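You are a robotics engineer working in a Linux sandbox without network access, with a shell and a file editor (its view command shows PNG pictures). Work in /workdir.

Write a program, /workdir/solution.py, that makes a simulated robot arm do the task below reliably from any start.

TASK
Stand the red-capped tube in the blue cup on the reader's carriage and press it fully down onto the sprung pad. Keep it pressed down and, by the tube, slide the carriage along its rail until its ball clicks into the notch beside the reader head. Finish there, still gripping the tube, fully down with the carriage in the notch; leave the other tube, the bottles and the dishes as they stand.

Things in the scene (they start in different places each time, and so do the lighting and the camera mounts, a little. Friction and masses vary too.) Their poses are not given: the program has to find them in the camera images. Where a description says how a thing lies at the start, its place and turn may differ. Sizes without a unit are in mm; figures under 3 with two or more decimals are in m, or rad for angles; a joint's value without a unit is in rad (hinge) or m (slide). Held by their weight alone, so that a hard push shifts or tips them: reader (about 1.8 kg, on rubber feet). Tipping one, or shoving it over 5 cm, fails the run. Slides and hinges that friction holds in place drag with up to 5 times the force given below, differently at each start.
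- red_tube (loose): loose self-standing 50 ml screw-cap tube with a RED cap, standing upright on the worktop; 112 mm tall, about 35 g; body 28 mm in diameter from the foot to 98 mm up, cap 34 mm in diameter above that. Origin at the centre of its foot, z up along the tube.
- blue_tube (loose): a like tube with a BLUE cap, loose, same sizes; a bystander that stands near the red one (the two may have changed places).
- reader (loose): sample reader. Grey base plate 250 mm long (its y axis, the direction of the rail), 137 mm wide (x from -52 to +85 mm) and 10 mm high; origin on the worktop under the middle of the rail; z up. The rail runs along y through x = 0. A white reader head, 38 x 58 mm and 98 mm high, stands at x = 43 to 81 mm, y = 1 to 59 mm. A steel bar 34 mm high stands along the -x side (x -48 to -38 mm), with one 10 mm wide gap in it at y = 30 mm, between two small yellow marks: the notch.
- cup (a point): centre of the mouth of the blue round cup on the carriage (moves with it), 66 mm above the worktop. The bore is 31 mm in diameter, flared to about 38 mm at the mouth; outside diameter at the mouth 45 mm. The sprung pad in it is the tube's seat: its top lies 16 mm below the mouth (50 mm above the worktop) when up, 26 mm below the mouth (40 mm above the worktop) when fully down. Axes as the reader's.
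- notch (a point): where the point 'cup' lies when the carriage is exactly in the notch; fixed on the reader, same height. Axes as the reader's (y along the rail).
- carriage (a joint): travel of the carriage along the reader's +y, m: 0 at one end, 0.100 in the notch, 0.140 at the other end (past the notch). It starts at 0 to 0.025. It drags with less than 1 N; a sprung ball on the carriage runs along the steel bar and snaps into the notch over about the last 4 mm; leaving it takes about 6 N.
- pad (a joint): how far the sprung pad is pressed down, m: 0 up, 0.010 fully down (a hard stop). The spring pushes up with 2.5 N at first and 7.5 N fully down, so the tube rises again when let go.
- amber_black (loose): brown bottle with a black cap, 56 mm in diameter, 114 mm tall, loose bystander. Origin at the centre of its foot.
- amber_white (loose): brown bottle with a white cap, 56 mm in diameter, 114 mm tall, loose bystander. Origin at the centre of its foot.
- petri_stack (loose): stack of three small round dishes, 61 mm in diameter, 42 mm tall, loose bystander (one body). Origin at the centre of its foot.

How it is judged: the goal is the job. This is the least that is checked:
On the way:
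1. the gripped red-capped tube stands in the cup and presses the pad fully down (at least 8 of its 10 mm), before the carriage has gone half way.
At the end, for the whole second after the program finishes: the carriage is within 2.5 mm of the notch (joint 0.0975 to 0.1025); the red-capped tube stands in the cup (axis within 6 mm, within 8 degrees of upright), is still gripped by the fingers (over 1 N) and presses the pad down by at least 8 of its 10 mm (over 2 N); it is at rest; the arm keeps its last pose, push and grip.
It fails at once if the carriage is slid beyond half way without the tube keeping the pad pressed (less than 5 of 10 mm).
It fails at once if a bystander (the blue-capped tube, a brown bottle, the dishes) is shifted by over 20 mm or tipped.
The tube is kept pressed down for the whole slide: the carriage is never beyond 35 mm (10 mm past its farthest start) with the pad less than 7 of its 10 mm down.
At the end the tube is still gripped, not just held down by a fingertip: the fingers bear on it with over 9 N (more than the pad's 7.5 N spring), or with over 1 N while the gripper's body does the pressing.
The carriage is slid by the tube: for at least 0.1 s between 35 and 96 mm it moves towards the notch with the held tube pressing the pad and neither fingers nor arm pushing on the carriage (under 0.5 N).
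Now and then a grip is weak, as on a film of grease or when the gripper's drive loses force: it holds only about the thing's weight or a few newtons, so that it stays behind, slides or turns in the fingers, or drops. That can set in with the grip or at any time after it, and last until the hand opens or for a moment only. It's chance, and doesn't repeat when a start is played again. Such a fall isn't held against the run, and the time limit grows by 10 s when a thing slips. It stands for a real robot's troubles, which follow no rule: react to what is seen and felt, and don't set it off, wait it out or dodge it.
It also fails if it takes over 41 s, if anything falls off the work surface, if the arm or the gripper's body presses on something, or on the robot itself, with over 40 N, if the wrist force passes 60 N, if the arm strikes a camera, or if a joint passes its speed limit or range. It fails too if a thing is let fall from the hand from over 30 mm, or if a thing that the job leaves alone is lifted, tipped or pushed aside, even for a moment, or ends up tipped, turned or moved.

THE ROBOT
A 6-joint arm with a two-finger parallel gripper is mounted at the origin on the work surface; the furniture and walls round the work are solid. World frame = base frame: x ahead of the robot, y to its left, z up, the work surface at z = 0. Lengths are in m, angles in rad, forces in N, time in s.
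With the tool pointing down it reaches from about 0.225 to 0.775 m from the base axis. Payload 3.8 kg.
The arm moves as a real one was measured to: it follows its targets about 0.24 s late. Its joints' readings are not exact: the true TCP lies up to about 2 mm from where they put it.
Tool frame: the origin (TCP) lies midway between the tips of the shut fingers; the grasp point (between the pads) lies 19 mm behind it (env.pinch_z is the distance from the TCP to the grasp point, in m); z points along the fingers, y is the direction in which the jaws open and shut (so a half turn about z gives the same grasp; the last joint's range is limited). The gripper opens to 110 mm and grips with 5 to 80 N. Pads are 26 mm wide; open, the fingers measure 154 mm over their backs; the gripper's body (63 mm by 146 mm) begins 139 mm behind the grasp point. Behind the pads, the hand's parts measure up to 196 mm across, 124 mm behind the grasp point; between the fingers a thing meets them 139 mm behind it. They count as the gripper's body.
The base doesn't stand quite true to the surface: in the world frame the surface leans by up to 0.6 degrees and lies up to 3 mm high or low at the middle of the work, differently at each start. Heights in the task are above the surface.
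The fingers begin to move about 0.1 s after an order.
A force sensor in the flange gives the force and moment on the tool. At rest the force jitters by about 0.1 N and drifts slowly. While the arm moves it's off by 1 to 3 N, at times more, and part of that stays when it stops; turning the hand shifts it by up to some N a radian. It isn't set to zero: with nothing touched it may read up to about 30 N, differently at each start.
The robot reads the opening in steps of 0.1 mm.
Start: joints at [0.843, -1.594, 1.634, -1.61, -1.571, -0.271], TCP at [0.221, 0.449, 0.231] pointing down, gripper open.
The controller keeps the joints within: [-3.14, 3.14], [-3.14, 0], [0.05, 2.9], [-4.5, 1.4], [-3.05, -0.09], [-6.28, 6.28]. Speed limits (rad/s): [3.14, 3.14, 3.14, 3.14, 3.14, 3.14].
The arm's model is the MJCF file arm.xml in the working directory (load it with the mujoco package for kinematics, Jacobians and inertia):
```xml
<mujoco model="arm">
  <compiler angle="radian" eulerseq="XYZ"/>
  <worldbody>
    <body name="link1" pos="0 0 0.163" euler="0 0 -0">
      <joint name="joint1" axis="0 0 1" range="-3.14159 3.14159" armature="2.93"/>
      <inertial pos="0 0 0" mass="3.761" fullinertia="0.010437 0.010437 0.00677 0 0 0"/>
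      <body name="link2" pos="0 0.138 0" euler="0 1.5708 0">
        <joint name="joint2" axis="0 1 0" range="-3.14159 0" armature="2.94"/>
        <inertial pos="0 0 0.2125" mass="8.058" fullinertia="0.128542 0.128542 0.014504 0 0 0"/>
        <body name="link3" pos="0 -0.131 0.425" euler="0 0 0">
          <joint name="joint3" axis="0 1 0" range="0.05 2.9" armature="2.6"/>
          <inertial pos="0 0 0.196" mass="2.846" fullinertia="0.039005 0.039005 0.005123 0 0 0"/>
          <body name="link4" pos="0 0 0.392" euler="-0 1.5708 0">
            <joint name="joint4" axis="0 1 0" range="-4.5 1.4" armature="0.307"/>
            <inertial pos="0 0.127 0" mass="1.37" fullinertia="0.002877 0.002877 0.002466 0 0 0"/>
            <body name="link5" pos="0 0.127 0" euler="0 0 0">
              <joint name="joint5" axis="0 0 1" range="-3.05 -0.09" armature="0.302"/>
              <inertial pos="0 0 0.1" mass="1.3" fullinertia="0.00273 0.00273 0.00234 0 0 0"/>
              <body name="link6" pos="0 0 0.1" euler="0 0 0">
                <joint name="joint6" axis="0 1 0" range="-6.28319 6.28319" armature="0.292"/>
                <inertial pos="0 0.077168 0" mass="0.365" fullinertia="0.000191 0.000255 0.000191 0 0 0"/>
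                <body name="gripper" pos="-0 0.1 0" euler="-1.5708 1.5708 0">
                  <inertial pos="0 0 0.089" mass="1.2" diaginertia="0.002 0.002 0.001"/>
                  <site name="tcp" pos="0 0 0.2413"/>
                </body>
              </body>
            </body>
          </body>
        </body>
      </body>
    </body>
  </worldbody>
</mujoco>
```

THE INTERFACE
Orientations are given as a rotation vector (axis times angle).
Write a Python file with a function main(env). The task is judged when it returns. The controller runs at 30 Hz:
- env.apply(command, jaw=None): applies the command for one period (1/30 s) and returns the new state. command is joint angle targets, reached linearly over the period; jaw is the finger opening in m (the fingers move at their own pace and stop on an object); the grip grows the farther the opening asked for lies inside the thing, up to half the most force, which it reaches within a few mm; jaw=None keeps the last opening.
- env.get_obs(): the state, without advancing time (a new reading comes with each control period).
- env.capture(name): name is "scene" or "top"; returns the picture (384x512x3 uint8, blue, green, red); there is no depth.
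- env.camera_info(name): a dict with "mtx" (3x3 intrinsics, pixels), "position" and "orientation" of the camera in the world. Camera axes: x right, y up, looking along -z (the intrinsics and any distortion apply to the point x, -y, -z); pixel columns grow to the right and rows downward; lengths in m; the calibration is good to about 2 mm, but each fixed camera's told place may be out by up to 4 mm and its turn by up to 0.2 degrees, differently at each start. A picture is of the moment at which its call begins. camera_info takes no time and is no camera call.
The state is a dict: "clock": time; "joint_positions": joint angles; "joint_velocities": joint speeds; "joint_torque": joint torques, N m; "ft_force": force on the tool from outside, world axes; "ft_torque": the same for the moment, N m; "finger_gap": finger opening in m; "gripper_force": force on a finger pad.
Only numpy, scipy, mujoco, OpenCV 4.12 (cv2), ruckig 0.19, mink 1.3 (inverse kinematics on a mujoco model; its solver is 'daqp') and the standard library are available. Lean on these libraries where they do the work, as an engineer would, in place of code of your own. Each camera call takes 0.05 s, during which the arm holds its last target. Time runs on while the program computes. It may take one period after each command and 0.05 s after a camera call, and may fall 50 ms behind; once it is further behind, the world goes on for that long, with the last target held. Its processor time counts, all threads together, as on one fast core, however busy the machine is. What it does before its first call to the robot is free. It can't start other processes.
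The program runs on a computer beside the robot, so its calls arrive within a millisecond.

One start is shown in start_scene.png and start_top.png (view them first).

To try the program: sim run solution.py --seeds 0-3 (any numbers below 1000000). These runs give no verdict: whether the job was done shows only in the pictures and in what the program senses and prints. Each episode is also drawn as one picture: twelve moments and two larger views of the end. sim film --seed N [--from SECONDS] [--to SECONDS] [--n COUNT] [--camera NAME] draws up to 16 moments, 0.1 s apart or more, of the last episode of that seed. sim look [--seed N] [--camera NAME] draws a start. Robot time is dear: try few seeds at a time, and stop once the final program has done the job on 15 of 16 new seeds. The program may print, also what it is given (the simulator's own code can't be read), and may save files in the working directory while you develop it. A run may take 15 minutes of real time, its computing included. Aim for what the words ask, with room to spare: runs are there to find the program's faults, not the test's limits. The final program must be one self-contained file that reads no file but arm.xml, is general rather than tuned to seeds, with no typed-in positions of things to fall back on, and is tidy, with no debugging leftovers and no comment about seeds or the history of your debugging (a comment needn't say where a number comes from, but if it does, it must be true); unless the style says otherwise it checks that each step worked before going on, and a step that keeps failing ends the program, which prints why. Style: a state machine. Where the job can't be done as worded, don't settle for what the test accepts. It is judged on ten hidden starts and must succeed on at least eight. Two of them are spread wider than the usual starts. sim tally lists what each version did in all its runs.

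View /workdir/start_scene.png

View /workdir/start_top.png

```bash
cd /workdir; ls -la; sim --help; cat arm.xml | head -5; nproc; python -c "import sys; print(sys.version)"; pip list 2>/dev/null
```

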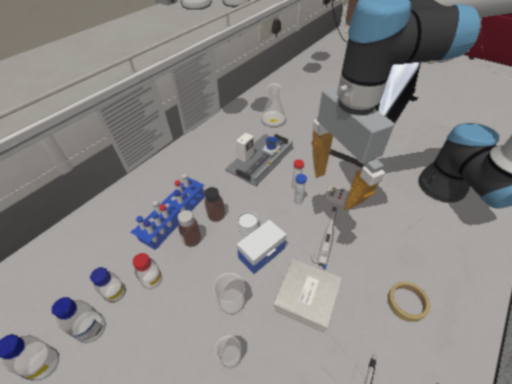

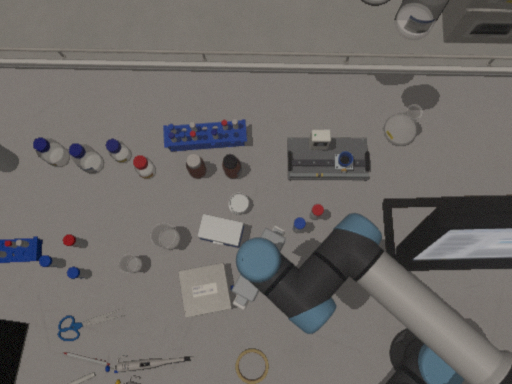

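```text
total 496
drwxr-xr-x  3 agent agent   4096 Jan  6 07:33 .
drwxr-xr-x 23 root  root    4096 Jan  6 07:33 ..
-rw-r--r--  1 agent agent   1907 Jan  1  1970 arm.xml
drwxr-xr-x  2 agent agent   4096 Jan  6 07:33 pics
-rw-r--r--  1 agent agent 204126 Jan  1  1970 start_scene.png
-rw-r--r--  1 agent agent 284196 Jan  1  1970 start_top.png
usage: sim [-h] {run,look,film,tally} ...

positional arguments:
  {run,look,film,tally}

options:
  -h, --help            show this help message and exit
<mujoco model="arm">
  <compiler angle="radian" eulerseq="XYZ"/>
  <worldbody>
    <body name="link1" pos="0 0 0.163" euler="0 0 -0">
      <joint name="joint1" axis="0 0 1" range="-3.14159 3.14159" armature="2.93"/>
4
3.13.15 (main, Aug  5 2026, 12:25:43) [GCC 15.3.0]
```

```bash
cd /workdir; for c in run look film tally; do sim $c --help; done; ls pics; sim tally
```

```bash
cd /workdir; python -c "
import cv2
a=cv2.imread('start_top.png');b=cv2.imread('start_scene.png')
A=cv2.resize(a[110:250,260:400],None,fx=6,fy=6,interpolation=cv2.INTER_CUBIC)
B=cv2.resize(b[100:240,200:340],None,fx=6,fy=6,interpolation=cv2.INTER_CUBIC)
cv2.imwrite('z.png',cv2.hconcat([A,B]))"
```

View /workdir/z.png

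```text
usage: sim run [-h] [--seeds SEEDS] [--film] program

positional arguments:
  program

options:
  -h, --help     show this help message and exit
  --seeds SEEDS
  --film
usage: sim look [-h] [--seed SEED] [--camera CAMERA]

options:
  -h, --help       show this help message and exit
  --seed SEED
  --camera CAMERA
usage: sim film [-h] [--seed SEED] [--from START] [--to STOP] [--n N]
                [--camera CAMERA]

options:
  -h, --help       show this help message and exit
  --seed SEED
  --from START
  --to STOP
  --n N
  --camera CAMERA
usage: sim tally [-h] [program]

positional arguments:
  program

options:
  -h, --help  show this help message and exit
no runs yet
```

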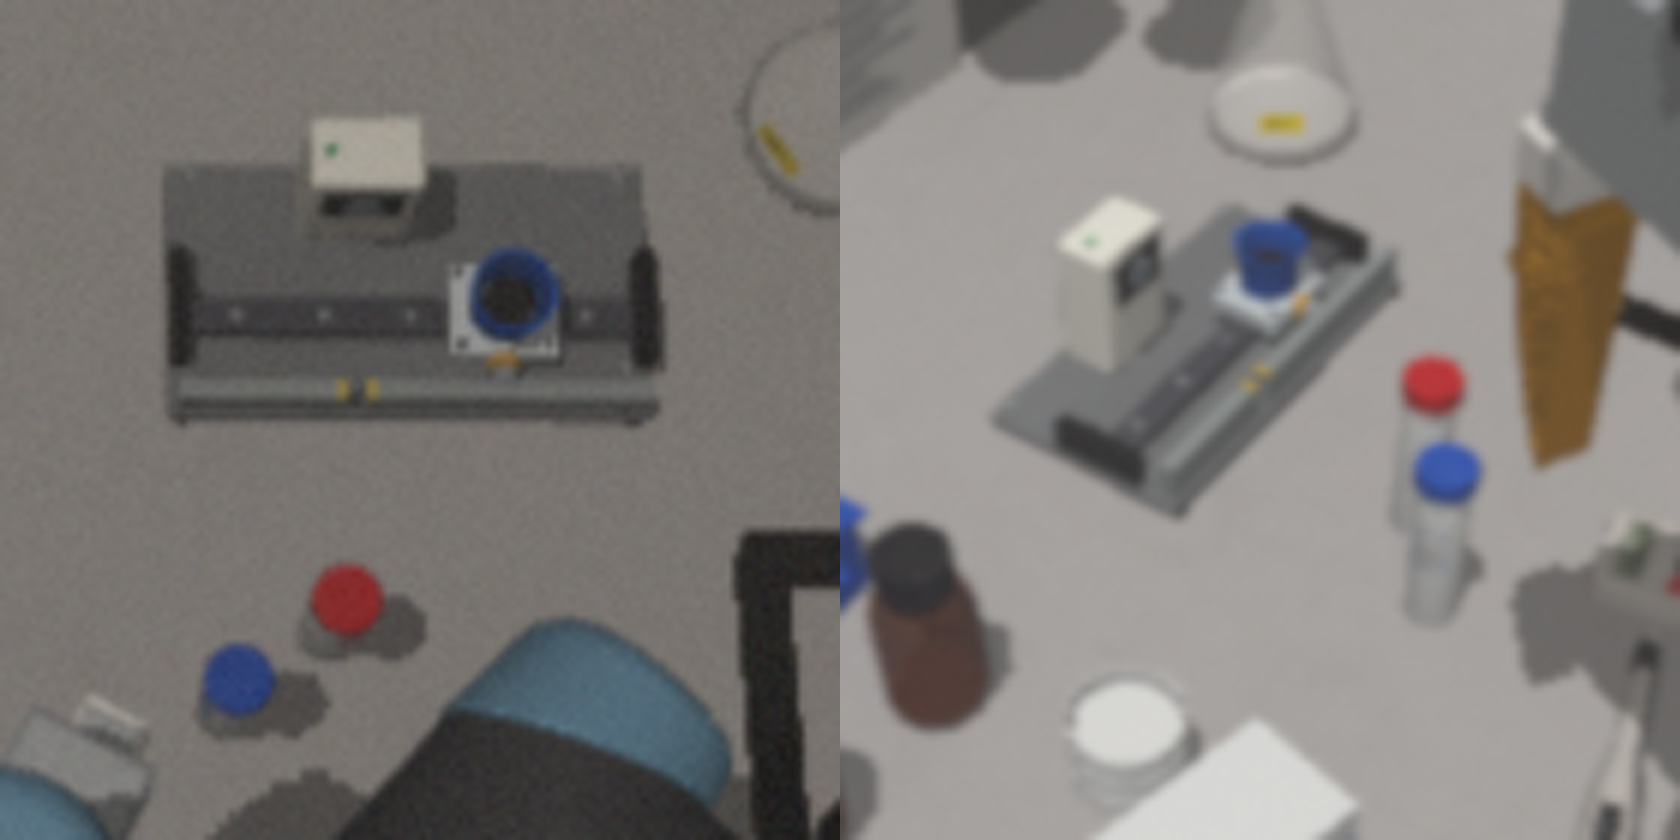

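```bash
cd /workdir; sim look --seed 1; sim look --seed 1 --camera top; ls -la pics; mkdir -p data; cat > probe.py <<'E'
import numpy as np, cv2, pickle, time
def main(env):
    o=env.get_obs(); print(o, env.pinch_z, [a for a in dir(env) if not a.startswith('_')])
    d={}
    for n in ('top','scene'):
        d[n]=env.capture(n); d[n+'_i']=env.camera_info(n); print(n,d[n+'_i'])
    d['obs']=o
    pickle.dump(d,open('data/p_%d.pkl'%time.time_ns(),'wb'))
E
sim run probe.py --seeds 0-1; ls data pics
```

```text
picture: /workdir/pics/look_1.png
picture: /workdir/pics/look_2.png
total 504
drwxr-xr-x 2 agent agent   4096 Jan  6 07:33 .
drwxr-xr-x 3 agent agent   4096 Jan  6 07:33 ..
-rw-r--r-- 1 agent agent 210898 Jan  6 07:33 look_1.png
-rw-r--r-- 1 agent agent 293725 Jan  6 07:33 look_2.png
seed 0: ran (1.4 s)
  peaks (forces smoothed over 0.04 s; joint_speed as a share of its limit): {'wrist_N': 0.04, 'joint_speed': 0.0}
  printed:
    {'clock': 0.0, 'joint_positions': array([ 0.8427  , -1.594296,  1.633812, -1.610304, -1.5708  , -0.271308]), 'joint_velocities': array([ 0.00083661, -0.00013083, -0.00082791, -0.00120766, -0.00032602,
           -0.00034989]), 'joint_torque': array([-1.52628972e-02, -2.34417760e+01, -2.45593175e+01, -2.82671494e+00,
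           -1.51111351e-02,  6.35862276e-03]), 'ft_force': array([  8.30896492,  15.6780755 , -26.2421643 ]), 'ft_torque': array([ 0.70710149, -0.09742507,  0.1662063 ]), 'gripper_force': 0.0, 'finger_gap': 0.11045999999999999} 0.0189 ['PlanningError', 'apply', 'camera_info', 'capture', 'get_obs', 'pinch_z']
    top {'mtx': array([[469.30710969,   0.        , 262.65816832],
           [  0.        , 469.30710969, 197.79298379],
           [  0.        ,   0.        ,   1.        ]]), 'position': array([0.18632666, 0.45486545, 1.43005567]), 'orientation': array([ 0.15459898, -0.14922627, -1.56175862])}
    scene {'mtx': array([[307.27462041,   0.        , 258.91563068],
           [  0.        , 307.27462041, 192.31355892],
           [  0.        ,   0.        ,   1.        ]]), 'position': array([0.07051312, 0.92379365, 0.75087676]), 'orientation': array([ 0.30527164, -0.90726912, -2.40990492])}
seed 1: ran (1.4 s)
  peaks (forces smoothed over 0.04 s; joint_speed as a share of its limit): {'wrist_N': 0.05, 'joint_speed': 0.0}
  printed:
    {'clock': 0.0, 'joint_positions': array([ 0.8427  , -1.594296,  1.6338  , -1.610304, -1.5708  , -0.271296]), 'joint_velocities': array([-2.97448615e-04,  1.02989923e-04, -1.28266746e-03, -6.34688726e-05,
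            1.39408551e-03,  1.25166986e-03]), 'joint_torque': array([-2.23781282e-01, -2.30353336e+01, -2.45849475e+01, -2.85034088e+00,
           -3.11598606e-03,  1.47709884e-02]), 'ft_force': array([  2.25412042, -15.15438426,  -6.77250947]), 'ft_torque': array([ 0.00829316, -0.08643291,  0.20378993]), 'gripper_force': 0.0, 'finger_gap': 0.11045999999999999} 0.0189 ['PlanningError', 'apply', 'camera_info', 'capture', 'get_obs', 'pinch_z']
    top {'mtx': array([[469.30710969,   0.        , 262.65816832],
           [  0.        , 469.30710969, 197.79298379],
           [  0.        ,   0.        ,   1.        ]]), 'position': array([0.20013103, 0.4521598 , 1.42628674]), 'orientation': array([ 0.12241909, -0.13271999, -1.58566495])}
    scene {'mtx': array([[307.27462041,   0.        , 258.91563068],
           [  0.        , 307.27462041, 192.31355892],
           [  0.        ,   0.        ,   1.        ]]), 'position': array([0.09191077, 0.94617748, 0.75256735]), 'orientation': array([ 0.29979748, -0.89145952, -2.34528079])}
2 run
data:
p_1799220826893025308.pkl
p_1799220827869353116.pkl

pics:
look_1.png
look_2.png
```

```bash
cd /workdir; mkdir -p looks; for s in $(seq 0 23); do for c in top scene; do p=$(sim look --seed $s --camera $c | awk '{print $2}'); mv $p looks/${c}_$s.png; done; done; python -c "
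import cv2,numpy as np
for c in ('top','scene'):
    im=[cv2.imread(f'looks/{c}_{s}.png') for s in range(12)]
    print(im[0].shape)
    cv2.imwrite(f'm_{c}.png',np.vstack([np.hstack(im[i*4:i*4+4]) for i in range(3)]))
"
```

View /workdir/m_top.png

View /workdir/m_scene.png

```text
(384, 512, 3)
(384, 512, 3)
```

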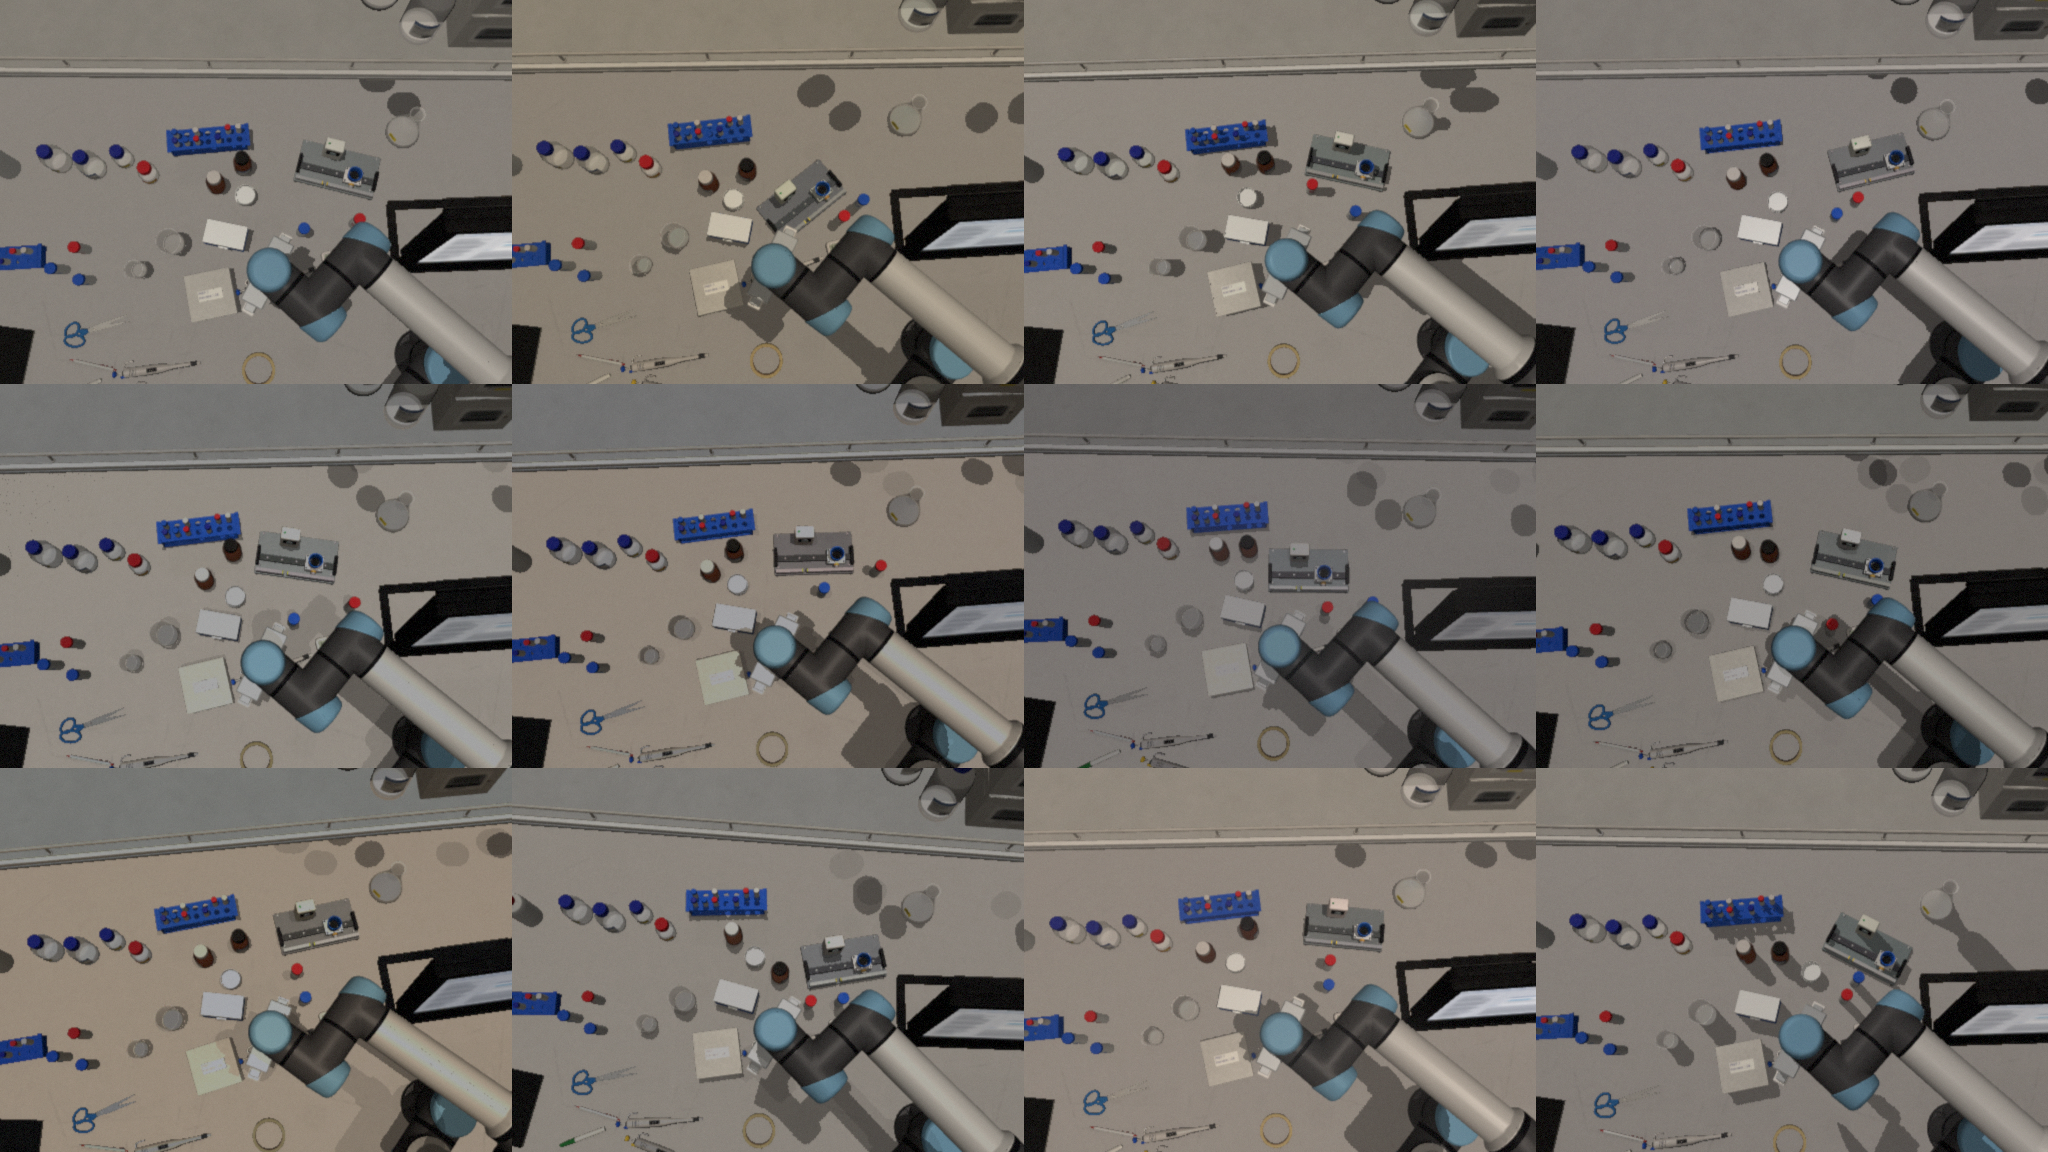

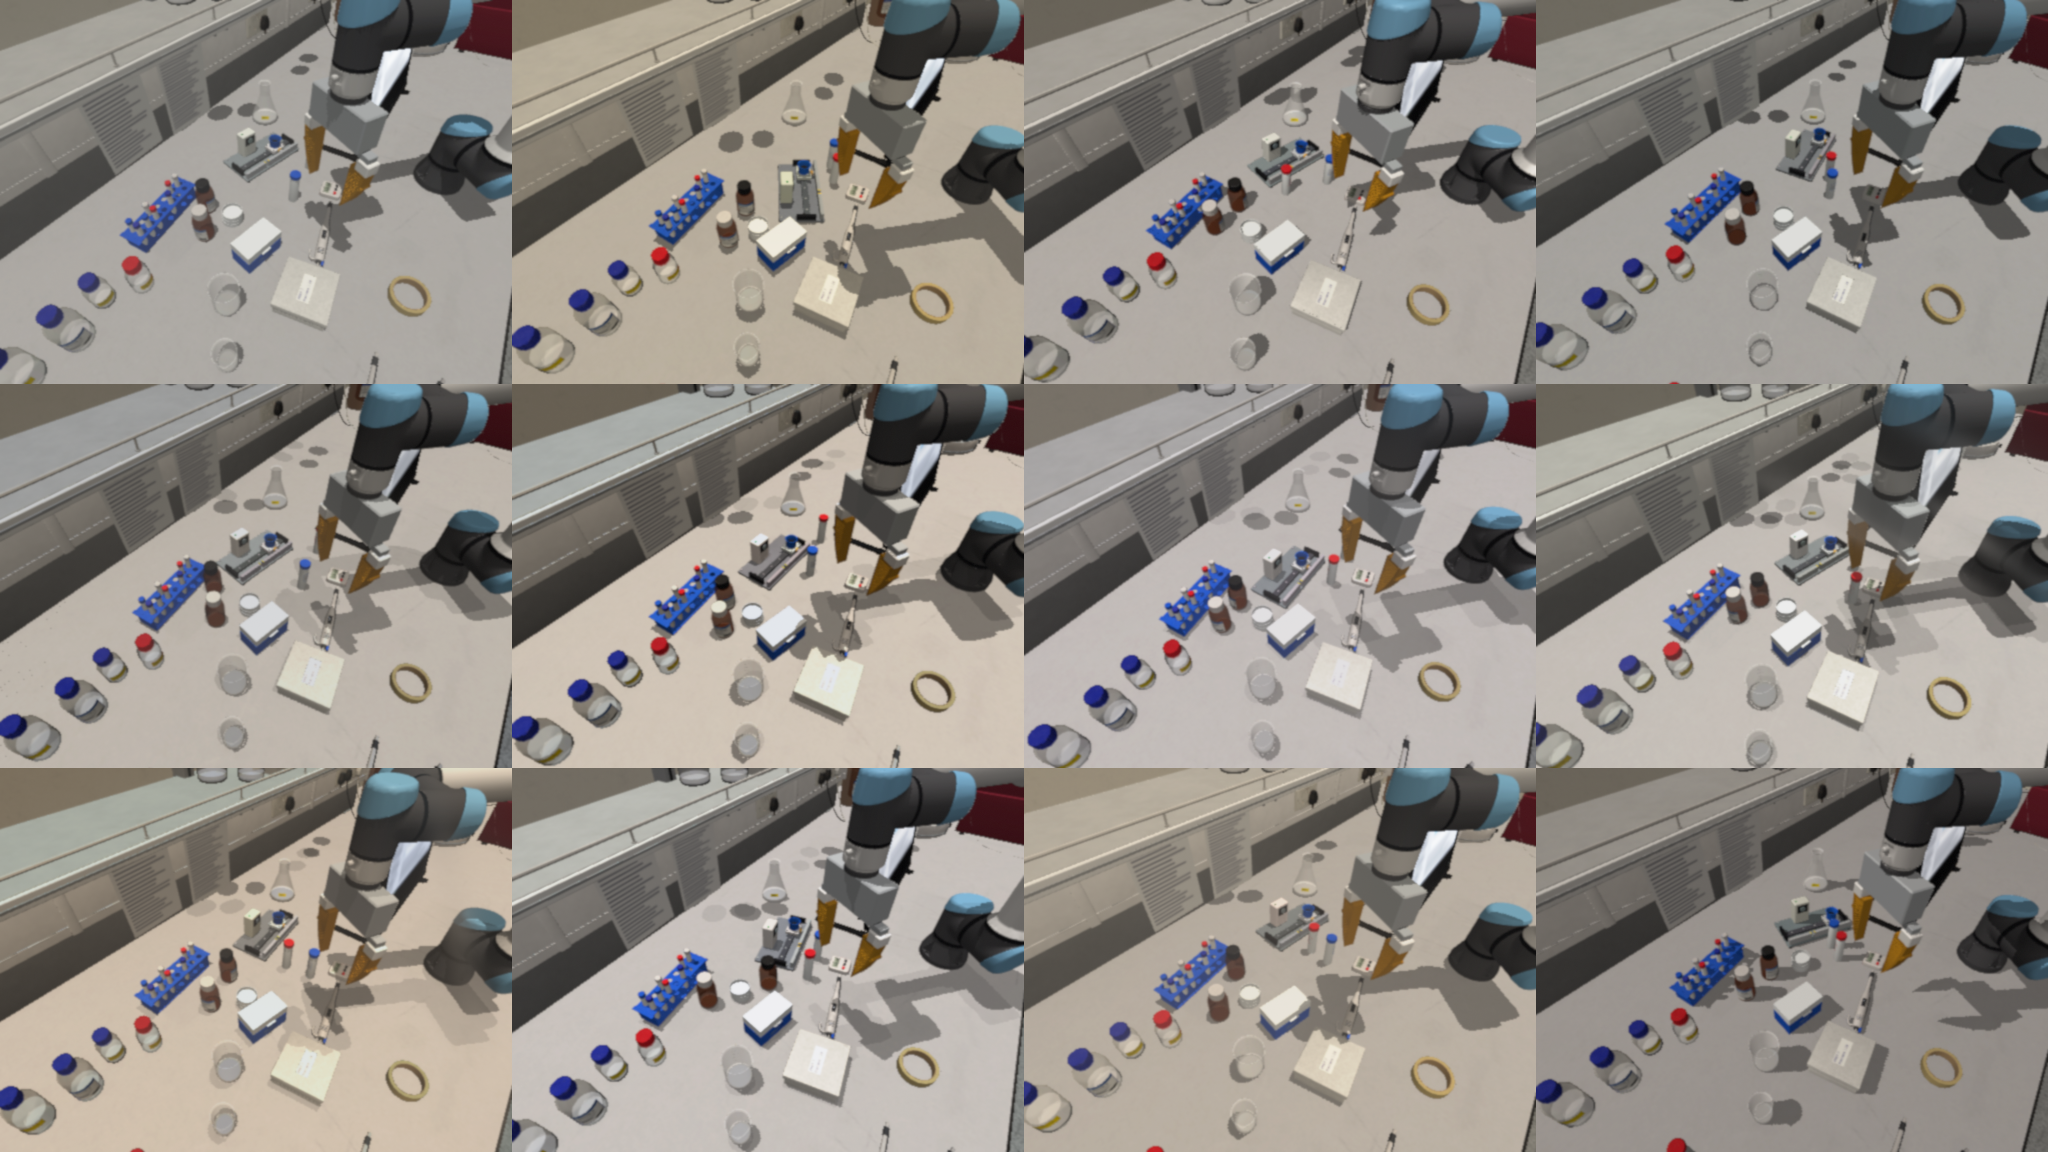

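```bash
cd /workdir; cat > probe.py <<'E'
import numpy as np, cv2, pickle, time, mujoco
from scipy.spatial.transform import Rotation as Ro
m=mujoco.MjModel.from_xml_path('arm.xml'); d=mujoco.MjData(m)
def fk(q):
    d.qpos[:]=q; mujoco.mj_kinematics(m,d); mujoco.mj_comPos(m,d)
    return d.site_xpos[0].copy(), d.site_xmat[0].reshape(3,3).copy()
def ik(p,R,q):
    q=q.copy();J=np.zeros((6,6))
    for i in range(30):
        a,b=fk(q); e=np.r_[p-a,Ro.from_matrix(R@b.T).as_rotvec()]
        if np.abs(e).max()<1e-7:break
        mujoco.mj_jacSite(m,d,J[:3],J[3:],0); q+=np.clip(np.linalg.solve(J,e),-.3,.3)
    return q
def down(a):
    y=np.array([np.cos(a),np.sin(a),0]);z=np.array([0,0,-1.]);return np.c_[np.cross(y,z),y,z]
def main(env):
    L=[];I=[]
    q=env.get_obs()['joint_positions'].copy()
    p,R=fk(q);print(p,R)
    def go(q1,T,jaw=None,hold=12):
        nonlocal q
        n=int(T*30)
        for i in range(1,n+hold+1):
            s=min(i/n,1);s=s**3*(10-15*s+6*s*s);c=q+(q1-q)*s
            L.append((c,env.apply(c,jaw)))
        q=q1
    def snap():
        I.append({n:(env.capture(n),env.camera_info(n)) for n in('top','scene')}|{'obs':env.get_obs()})
    go(q+[.35,0,0,0,0,0],.8);snap();snap()
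    c=env.camera_info('scene')['position']
    P=np.array([.24,.66,.40]);v=P-c;a=np.arctan2(v[1],v[0])+np.pi/2
    go(ik(P,down(a+np.pi if abs(np.cos(a)*R[0,1]+np.sin(a)*R[1,1]+1)<1 else a),q),1.5,.034);snap()
    go(q,.1,0.,15);snap()
    go(q+[0,0,0,0,0,np.pi/2],1.2,.034);snap()
    pickle.dump((L,I),open('data/f.pkl','wb'))
E
sim run probe.py --seeds 2; python -c "
import pickle,cv2,numpy as np
L,I=pickle.load(open('data/f.pkl','rb'))
cv2.imwrite('z.png',cv2.resize(np.vstack([np.hstack([I[0]['top'][0],I[0]['scene'][0]]),np.hstack([I[2]['scene'][0],I[3]['scene'][0]]),np.hstack([I[4]['scene'][0],I[4]['top'][0]])]),None,fx=1.6,fy=1.6,interpolation=cv2.INTER_CUBIC))
print((I[0]['top'][0].astype(float)-I[1]['top'][0]).std()/1.414,(I[0]['scene'][0].astype(float)-I[1]['scene'][0]).std()/1.414)
np.set_printoptions(precision=4,suppress=True,linewidth=200)
for c,o in L[:100]: print(round(o['clock'],3),round(c[0],4),round(o['joint_positions'][0],4),o['ft_force'].round(2),o['ft_torque'].round(3),round(o['finger_gap'],4))
"; python -c "import matplotlib; print('mpl')"
```

View /workdir/z.png

```text
seed 2: ran (7.1 s)
  peaks (forces smoothed over 0.04 s; joint_speed as a share of its limit): {'wrist_N': 3.29, 'joint_speed': 0.7}
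  printed:
    [0.22052396 0.44873982 0.23109935] [[-4.41071291e-01 -8.97472070e-01 -2.99903398e-06]
     [-8.97472070e-01  4.41071291e-01 -3.56602153e-06]
     [ 4.52319251e-06  1.11867951e-06 -1.00000000e+00]]
seed 2 drawn, picture: /workdir/pics/film_3_2.png
1 run
2.075085669496544 1.1770051259965641
0.033 0.8429 0.8427 [ -1.    -5.8  -22.51] [-0.147 -0.3    0.079] 0.1105
0.067 0.8445 0.8427 [ -0.86  -5.29 -22.31] [-0.143 -0.298  0.081] 0.1105
0.1 0.8483 0.8428 [ -0.47  -5.74 -22.88] [-0.146 -0.298  0.078] 0.1105
0.133 0.8551 0.8429 [ -0.34  -5.84 -22.75] [-0.16  -0.337  0.076] 0.1105
0.167 0.8653 0.8434 [ -0.25  -5.56 -22.49] [-0.181 -0.371  0.073] 0.1105
0.2 0.8789 0.8447 [ -0.21  -6.24 -22.96] [-0.195 -0.411  0.081] 0.1105
0.233 0.896 0.847 [  0.61  -6.54 -22.7 ] [-0.208 -0.454  0.08 ] 0.1105
0.267 0.9162 0.8508 [  1.13  -7.3  -22.77] [-0.238 -0.507  0.08 ] 0.1105
0.3 0.939 0.8565 [  0.89  -6.61 -23.13] [-0.249 -0.541  0.076] 0.1105
0.333 0.964 0.8643 [  1.24  -6.93 -23.32] [-0.245 -0.557  0.078] 0.1105
0.367 0.9905 0.8745 [  0.63  -6.94 -23.15] [-0.232 -0.569  0.073] 0.1105
0.4 1.0177 0.8871 [  0.89  -6.54 -23.28] [-0.214 -0.571  0.081] 0.1105
0.433 1.0449 0.9021 [  1.07  -7.03 -24.26] [-0.198 -0.567  0.074] 0.1105
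0.467 1.0714 0.9194 [  2.62  -6.   -23.88] [-0.173 -0.542  0.073] 0.1105
0.5 1.0964 0.9386 [  1.    -6.83 -22.8 ] [-0.127 -0.508  0.087] 0.1105
0.533 1.1193 0.9595 [  1.38  -6.24 -22.24] [-0.088 -0.461  0.085] 0.1105
0.567 1.1394 0.9815 [  1.02  -4.25 -22.54] [-0.067 -0.404  0.077] 0.1105
0.6 1.1565 1.0041 [ -0.59  -5.12 -23.17] [-0.041 -0.362  0.079] 0.1105
0.633 1.1701 1.0269 [ -1.4   -3.73 -23.07] [-0.022 -0.29   0.074] 0.1105
0.667 1.1803 1.0493 [ -0.1   -3.53 -23.02] [ 0.003 -0.24   0.08 ] 0.1105
0.7 1.1871 1.0707 [  0.63  -4.32 -22.12] [ 0.008 -0.176  0.081] 0.1105
0.733 1.1909 1.0907 [ -1.21  -6.11 -22.89] [ 0.029 -0.13   0.095] 0.1105
0.767 1.1925 1.1089 [ -1.28  -6.46 -23.49] [ 0.022 -0.088  0.089] 0.1105
0.8 1.1927 1.125 [ -2.05  -5.12 -21.18] [ 0.021 -0.068  0.089] 0.1105
0.833 1.1927 1.1387 [ -1.96  -6.28 -22.03] [ 0.019 -0.06   0.098] 0.1105
0.867 1.1927 1.1502 [ -1.06  -6.14 -22.52] [ 0.002 -0.085  0.09 ] 0.1105
0.9 1.1927 1.1595 [ -1.1   -5.83 -22.31] [-0.006 -0.123  0.09 ] 0.1105
0.933 1.1927 1.1669 [ -1.74  -6.17 -22.83] [-0.01  -0.155  0.096] 0.1105
0.967 1.1927 1.1728 [ -1.36  -5.3  -21.16] [-0.017 -0.186  0.091] 0.1105
1.0 1.1927 1.1774 [ -0.84  -5.07 -21.79] [-0.024 -0.219  0.083] 0.1105
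1.033 1.1927 1.181 [ -0.03  -5.64 -21.86] [-0.017 -0.232  0.091] 0.1105
1.067 1.1927 1.1837 [ -0.29  -6.18 -21.59] [-0.026 -0.257  0.09 ] 0.1105
1.1 1.1927 1.1859 [ -0.34  -5.91 -21.98] [-0.02  -0.275  0.093] 0.1105
1.133 1.1927 1.1875 [ -0.4   -6.59 -21.72] [-0.02  -0.286  0.097] 0.1105
1.167 1.1927 1.1887 [ -0.56  -6.36 -21.77] [-0.02  -0.296  0.089] 0.1105
1.2 1.1927 1.1897 [ -0.87  -5.76 -22.17] [-0.027 -0.306  0.09 ] 0.1105
1.433 1.1927 1.1923 [  0.64  -5.46 -22.49] [-0.032 -0.327  0.079] 0.1105
1.467 1.1926 1.1924 [  0.49  -5.45 -22.06] [-0.036 -0.325  0.077] 0.1105
1.5 1.1923 1.1925 [  0.48  -5.75 -22.55] [-0.036 -0.327  0.083] 0.1105
1.533 1.1917 1.1925 [  0.2   -5.64 -22.76] [-0.046 -0.324  0.085] 0.1057
1.567 1.1908 1.1925 [ -0.07  -5.44 -22.48] [-0.06  -0.315  0.082] 0.0963
1.6 1.1896 1.1924 [  0.05  -5.64 -22.59] [-0.072 -0.309  0.08 ] 0.0846
1.633 1.1879 1.1922 [ -0.45  -6.4  -22.95] [-0.097 -0.299  0.087] 0.0717
1.667 1.1858 1.192 [ -1.43  -6.47 -23.43] [-0.123 -0.286  0.085] 0.0582
1.7 1.1833 1.1915 [ -1.25  -6.77 -23.65] [-0.15  -0.276  0.088] 0.0463
1.733 1.1803 1.1908 [ -1.49  -6.44 -24.4 ] [-0.172 -0.269  0.086] 0.04
1.767 1.1768 1.1899 [ -1.04  -7.18 -24.81] [-0.184 -0.258  0.084] 0.037
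1.8 1.1729 1.1886 [ -1.74  -7.   -23.95] [-0.186 -0.242  0.095] 0.0356
1.833 1.1685 1.187 [ -0.22  -7.17 -24.84] [-0.19  -0.236  0.094] 0.0347
1.867 1.1637 1.185 [ -0.94  -7.52 -24.17] [-0.187 -0.229  0.095] 0.0343
1.9 1.1586 1.1827 [ -2.06  -6.93 -22.  ] [-0.183 -0.223  0.083] 0.0342
1.933 1.153 1.1799 [ -3.33  -6.69 -24.18] [-0.173 -0.228  0.077] 0.0342
1.967 1.1472 1.1767 [ -1.2   -5.71 -23.31] [-0.146 -0.225  0.085] 0.034
2.0 1.1411 1.1732 [ -3.11  -5.05 -24.25] [-0.122 -0.229  0.078] 0.034
2.033 1.1347 1.1692 [ -1.46  -5.65 -23.85] [-0.089 -0.241  0.081] 0.034
2.067 1.1282 1.1649 [ -0.26  -7.03 -24.65] [-0.049 -0.26   0.086] 0.034
2.1 1.1215 1.1602 [ -0.64  -5.79 -24.03] [-0.011 -0.276  0.085] 0.034
2.133 1.1148 1.1551 [ -1.29  -4.96 -23.56] [ 0.038 -0.289  0.083] 0.034
2.167 1.108 1.1498 [ -1.71  -5.18 -22.53] [ 0.087 -0.306  0.093] 0.034
2.2 1.1012 1.1442 [ -1.64  -3.95 -23.87] [ 0.129 -0.331  0.082] 0.034
2.233 1.0946 1.1383 [ -1.68  -3.56 -23.28] [ 0.168 -0.354  0.066] 0.034
2.267 1.088 1.1322 [  0.68  -5.38 -22.73] [ 0.215 -0.374  0.084] 0.034
2.3 1.0817 1.126 [  0.54  -4.83 -21.99] [ 0.258 -0.398  0.08 ] 0.034
2.333 1.0756 1.1197 [  0.07  -3.99 -22.79] [ 0.296 -0.417  0.081] 0.034
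2.367 1.0697 1.1133 [ -1.26  -3.46 -21.73] [ 0.322 -0.448  0.078] 0.034
2.4 1.0642 1.1069 [ -1.75  -3.65 -21.27] [ 0.35  -0.456  0.073] 0.034
2.433 1.059 1.1006 [ -1.59  -4.12 -22.06] [ 0.378 -0.495  0.077] 0.034
2.467 1.0542 1.0943 [ -0.56  -4.73 -22.7 ] [ 0.391 -0.499  0.077] 0.034
2.5 1.0499 1.0882 [ -0.46  -4.47 -22.16] [ 0.409 -0.517  0.079] 0.034
2.533 1.0459 1.0822 [ -0.4   -3.88 -21.76] [ 0.415 -0.531  0.067] 0.034
2.567 1.0425 1.0765 [ -0.23  -4.53 -20.13] [ 0.426 -0.543  0.075] 0.034
2.6 1.0395 1.0711 [ -0.09  -4.85 -18.57] [ 0.373 -0.51   0.077] 0.034
2.633 1.0369 1.0659 [ -0.17  -5.94 -18.66] [ 0.342 -0.486  0.09 ] 0.034
2.667 1.0348 1.0611 [ -2.12  -4.58 -20.14] [ 0.351 -0.501  0.072] 0.034
2.7 1.0332 1.0566 [ -0.76  -5.26 -20.33] [ 0.401 -0.512  0.077] 0.034
2.733 1.0319 1.0525 [  1.4   -3.41 -23.67] [ 0.464 -0.568  0.069] 0.034
2.767 1.031 1.0488 [ -0.23  -2.89 -23.95] [ 0.539 -0.607  0.073] 0.034
2.8 1.0305 1.0455 [ -0.99  -4.39 -24.72] [ 0.597 -0.637  0.067] 0.034
2.833 1.0302 1.0426 [ -1.5   -3.33 -25.  ] [ 0.657 -0.681  0.06 ] 0.034
2.867 1.0301 1.0401 [ -0.9   -3.86 -23.57] [ 0.698 -0.696  0.069] 0.034
2.9 1.03 1.038 [ -1.12  -3.06 -24.58] [ 0.73  -0.709  0.063] 0.034
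2.933 1.03 1.0363 [ -0.58  -3.39 -24.58] [ 0.764 -0.717  0.071] 0.034
2.967 1.03 1.0349 [ -0.17  -5.05 -23.19] [ 0.78  -0.719  0.073] 0.034
3.0 1.03 1.0338 [  0.07  -4.98 -22.86] [ 0.802 -0.717  0.068] 0.034
3.033 1.03 1.0329 [ -0.13  -5.11 -22.9 ] [ 0.795 -0.708  0.066] 0.034
3.067 1.03 1.0322 [ -0.69  -4.54 -23.2 ] [ 0.814 -0.712  0.063] 0.034
3.1 1.03 1.0317 [ -0.29  -4.45 -23.47] [ 0.811 -0.697  0.06 ] 0.034
3.133 1.03 1.0313 [ -0.33  -4.46 -22.67] [ 0.806 -0.696  0.056] 0.034
3.167 1.03 1.031 [  0.1   -4.28 -22.71] [ 0.81  -0.683  0.059] 0.034
3.2 1.03 1.0308 [ -0.57  -4.78 -22.33] [ 0.813 -0.683  0.058] 0.034
3.233 1.03 1.0306 [ -0.4   -5.46 -22.45] [ 0.817 -0.675  0.059] 0.034
3.267 1.03 1.0305 [ -0.56  -4.88 -22.33] [ 0.82  -0.683  0.053] 0.034
3.3 1.03 1.0304 [ -0.05  -4.96 -22.28] [ 0.821 -0.676  0.059] 0.034
3.433 1.03 1.0302 [  0.12  -4.65 -22.31] [ 0.819 -0.672  0.058] 0.034
3.467 1.03 1.0301 [ -0.04  -4.85 -22.24] [ 0.822 -0.673  0.054] 0.034
3.5 1.03 1.0301 [  0.06  -4.88 -22.03] [ 0.818 -0.674  0.055] 0.034
3.533 1.03 1.0301 [  0.47  -4.84 -22.39] [ 0.818 -0.666  0.056] 0.0293
3.567 1.03 1.0301 [ -0.16  -4.87 -22.13] [ 0.817 -0.671  0.057] 0.0197
3.6 1.03 1.0301 [ -0.03  -4.82 -21.78] [ 0.821 -0.667  0.056] 0.0101
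3.633 1.03 1.0301 [  0.14  -4.62 -22.  ] [ 0.821 -0.675  0.053] 0.005
Traceback (most recent call last):
  File "<string>", line 1, in <module>
    import matplotlib; print('mpl')
    ^^^^^^^^^^^^^^^^^
ModuleNotFoundError: No module named 'matplotlib'
```

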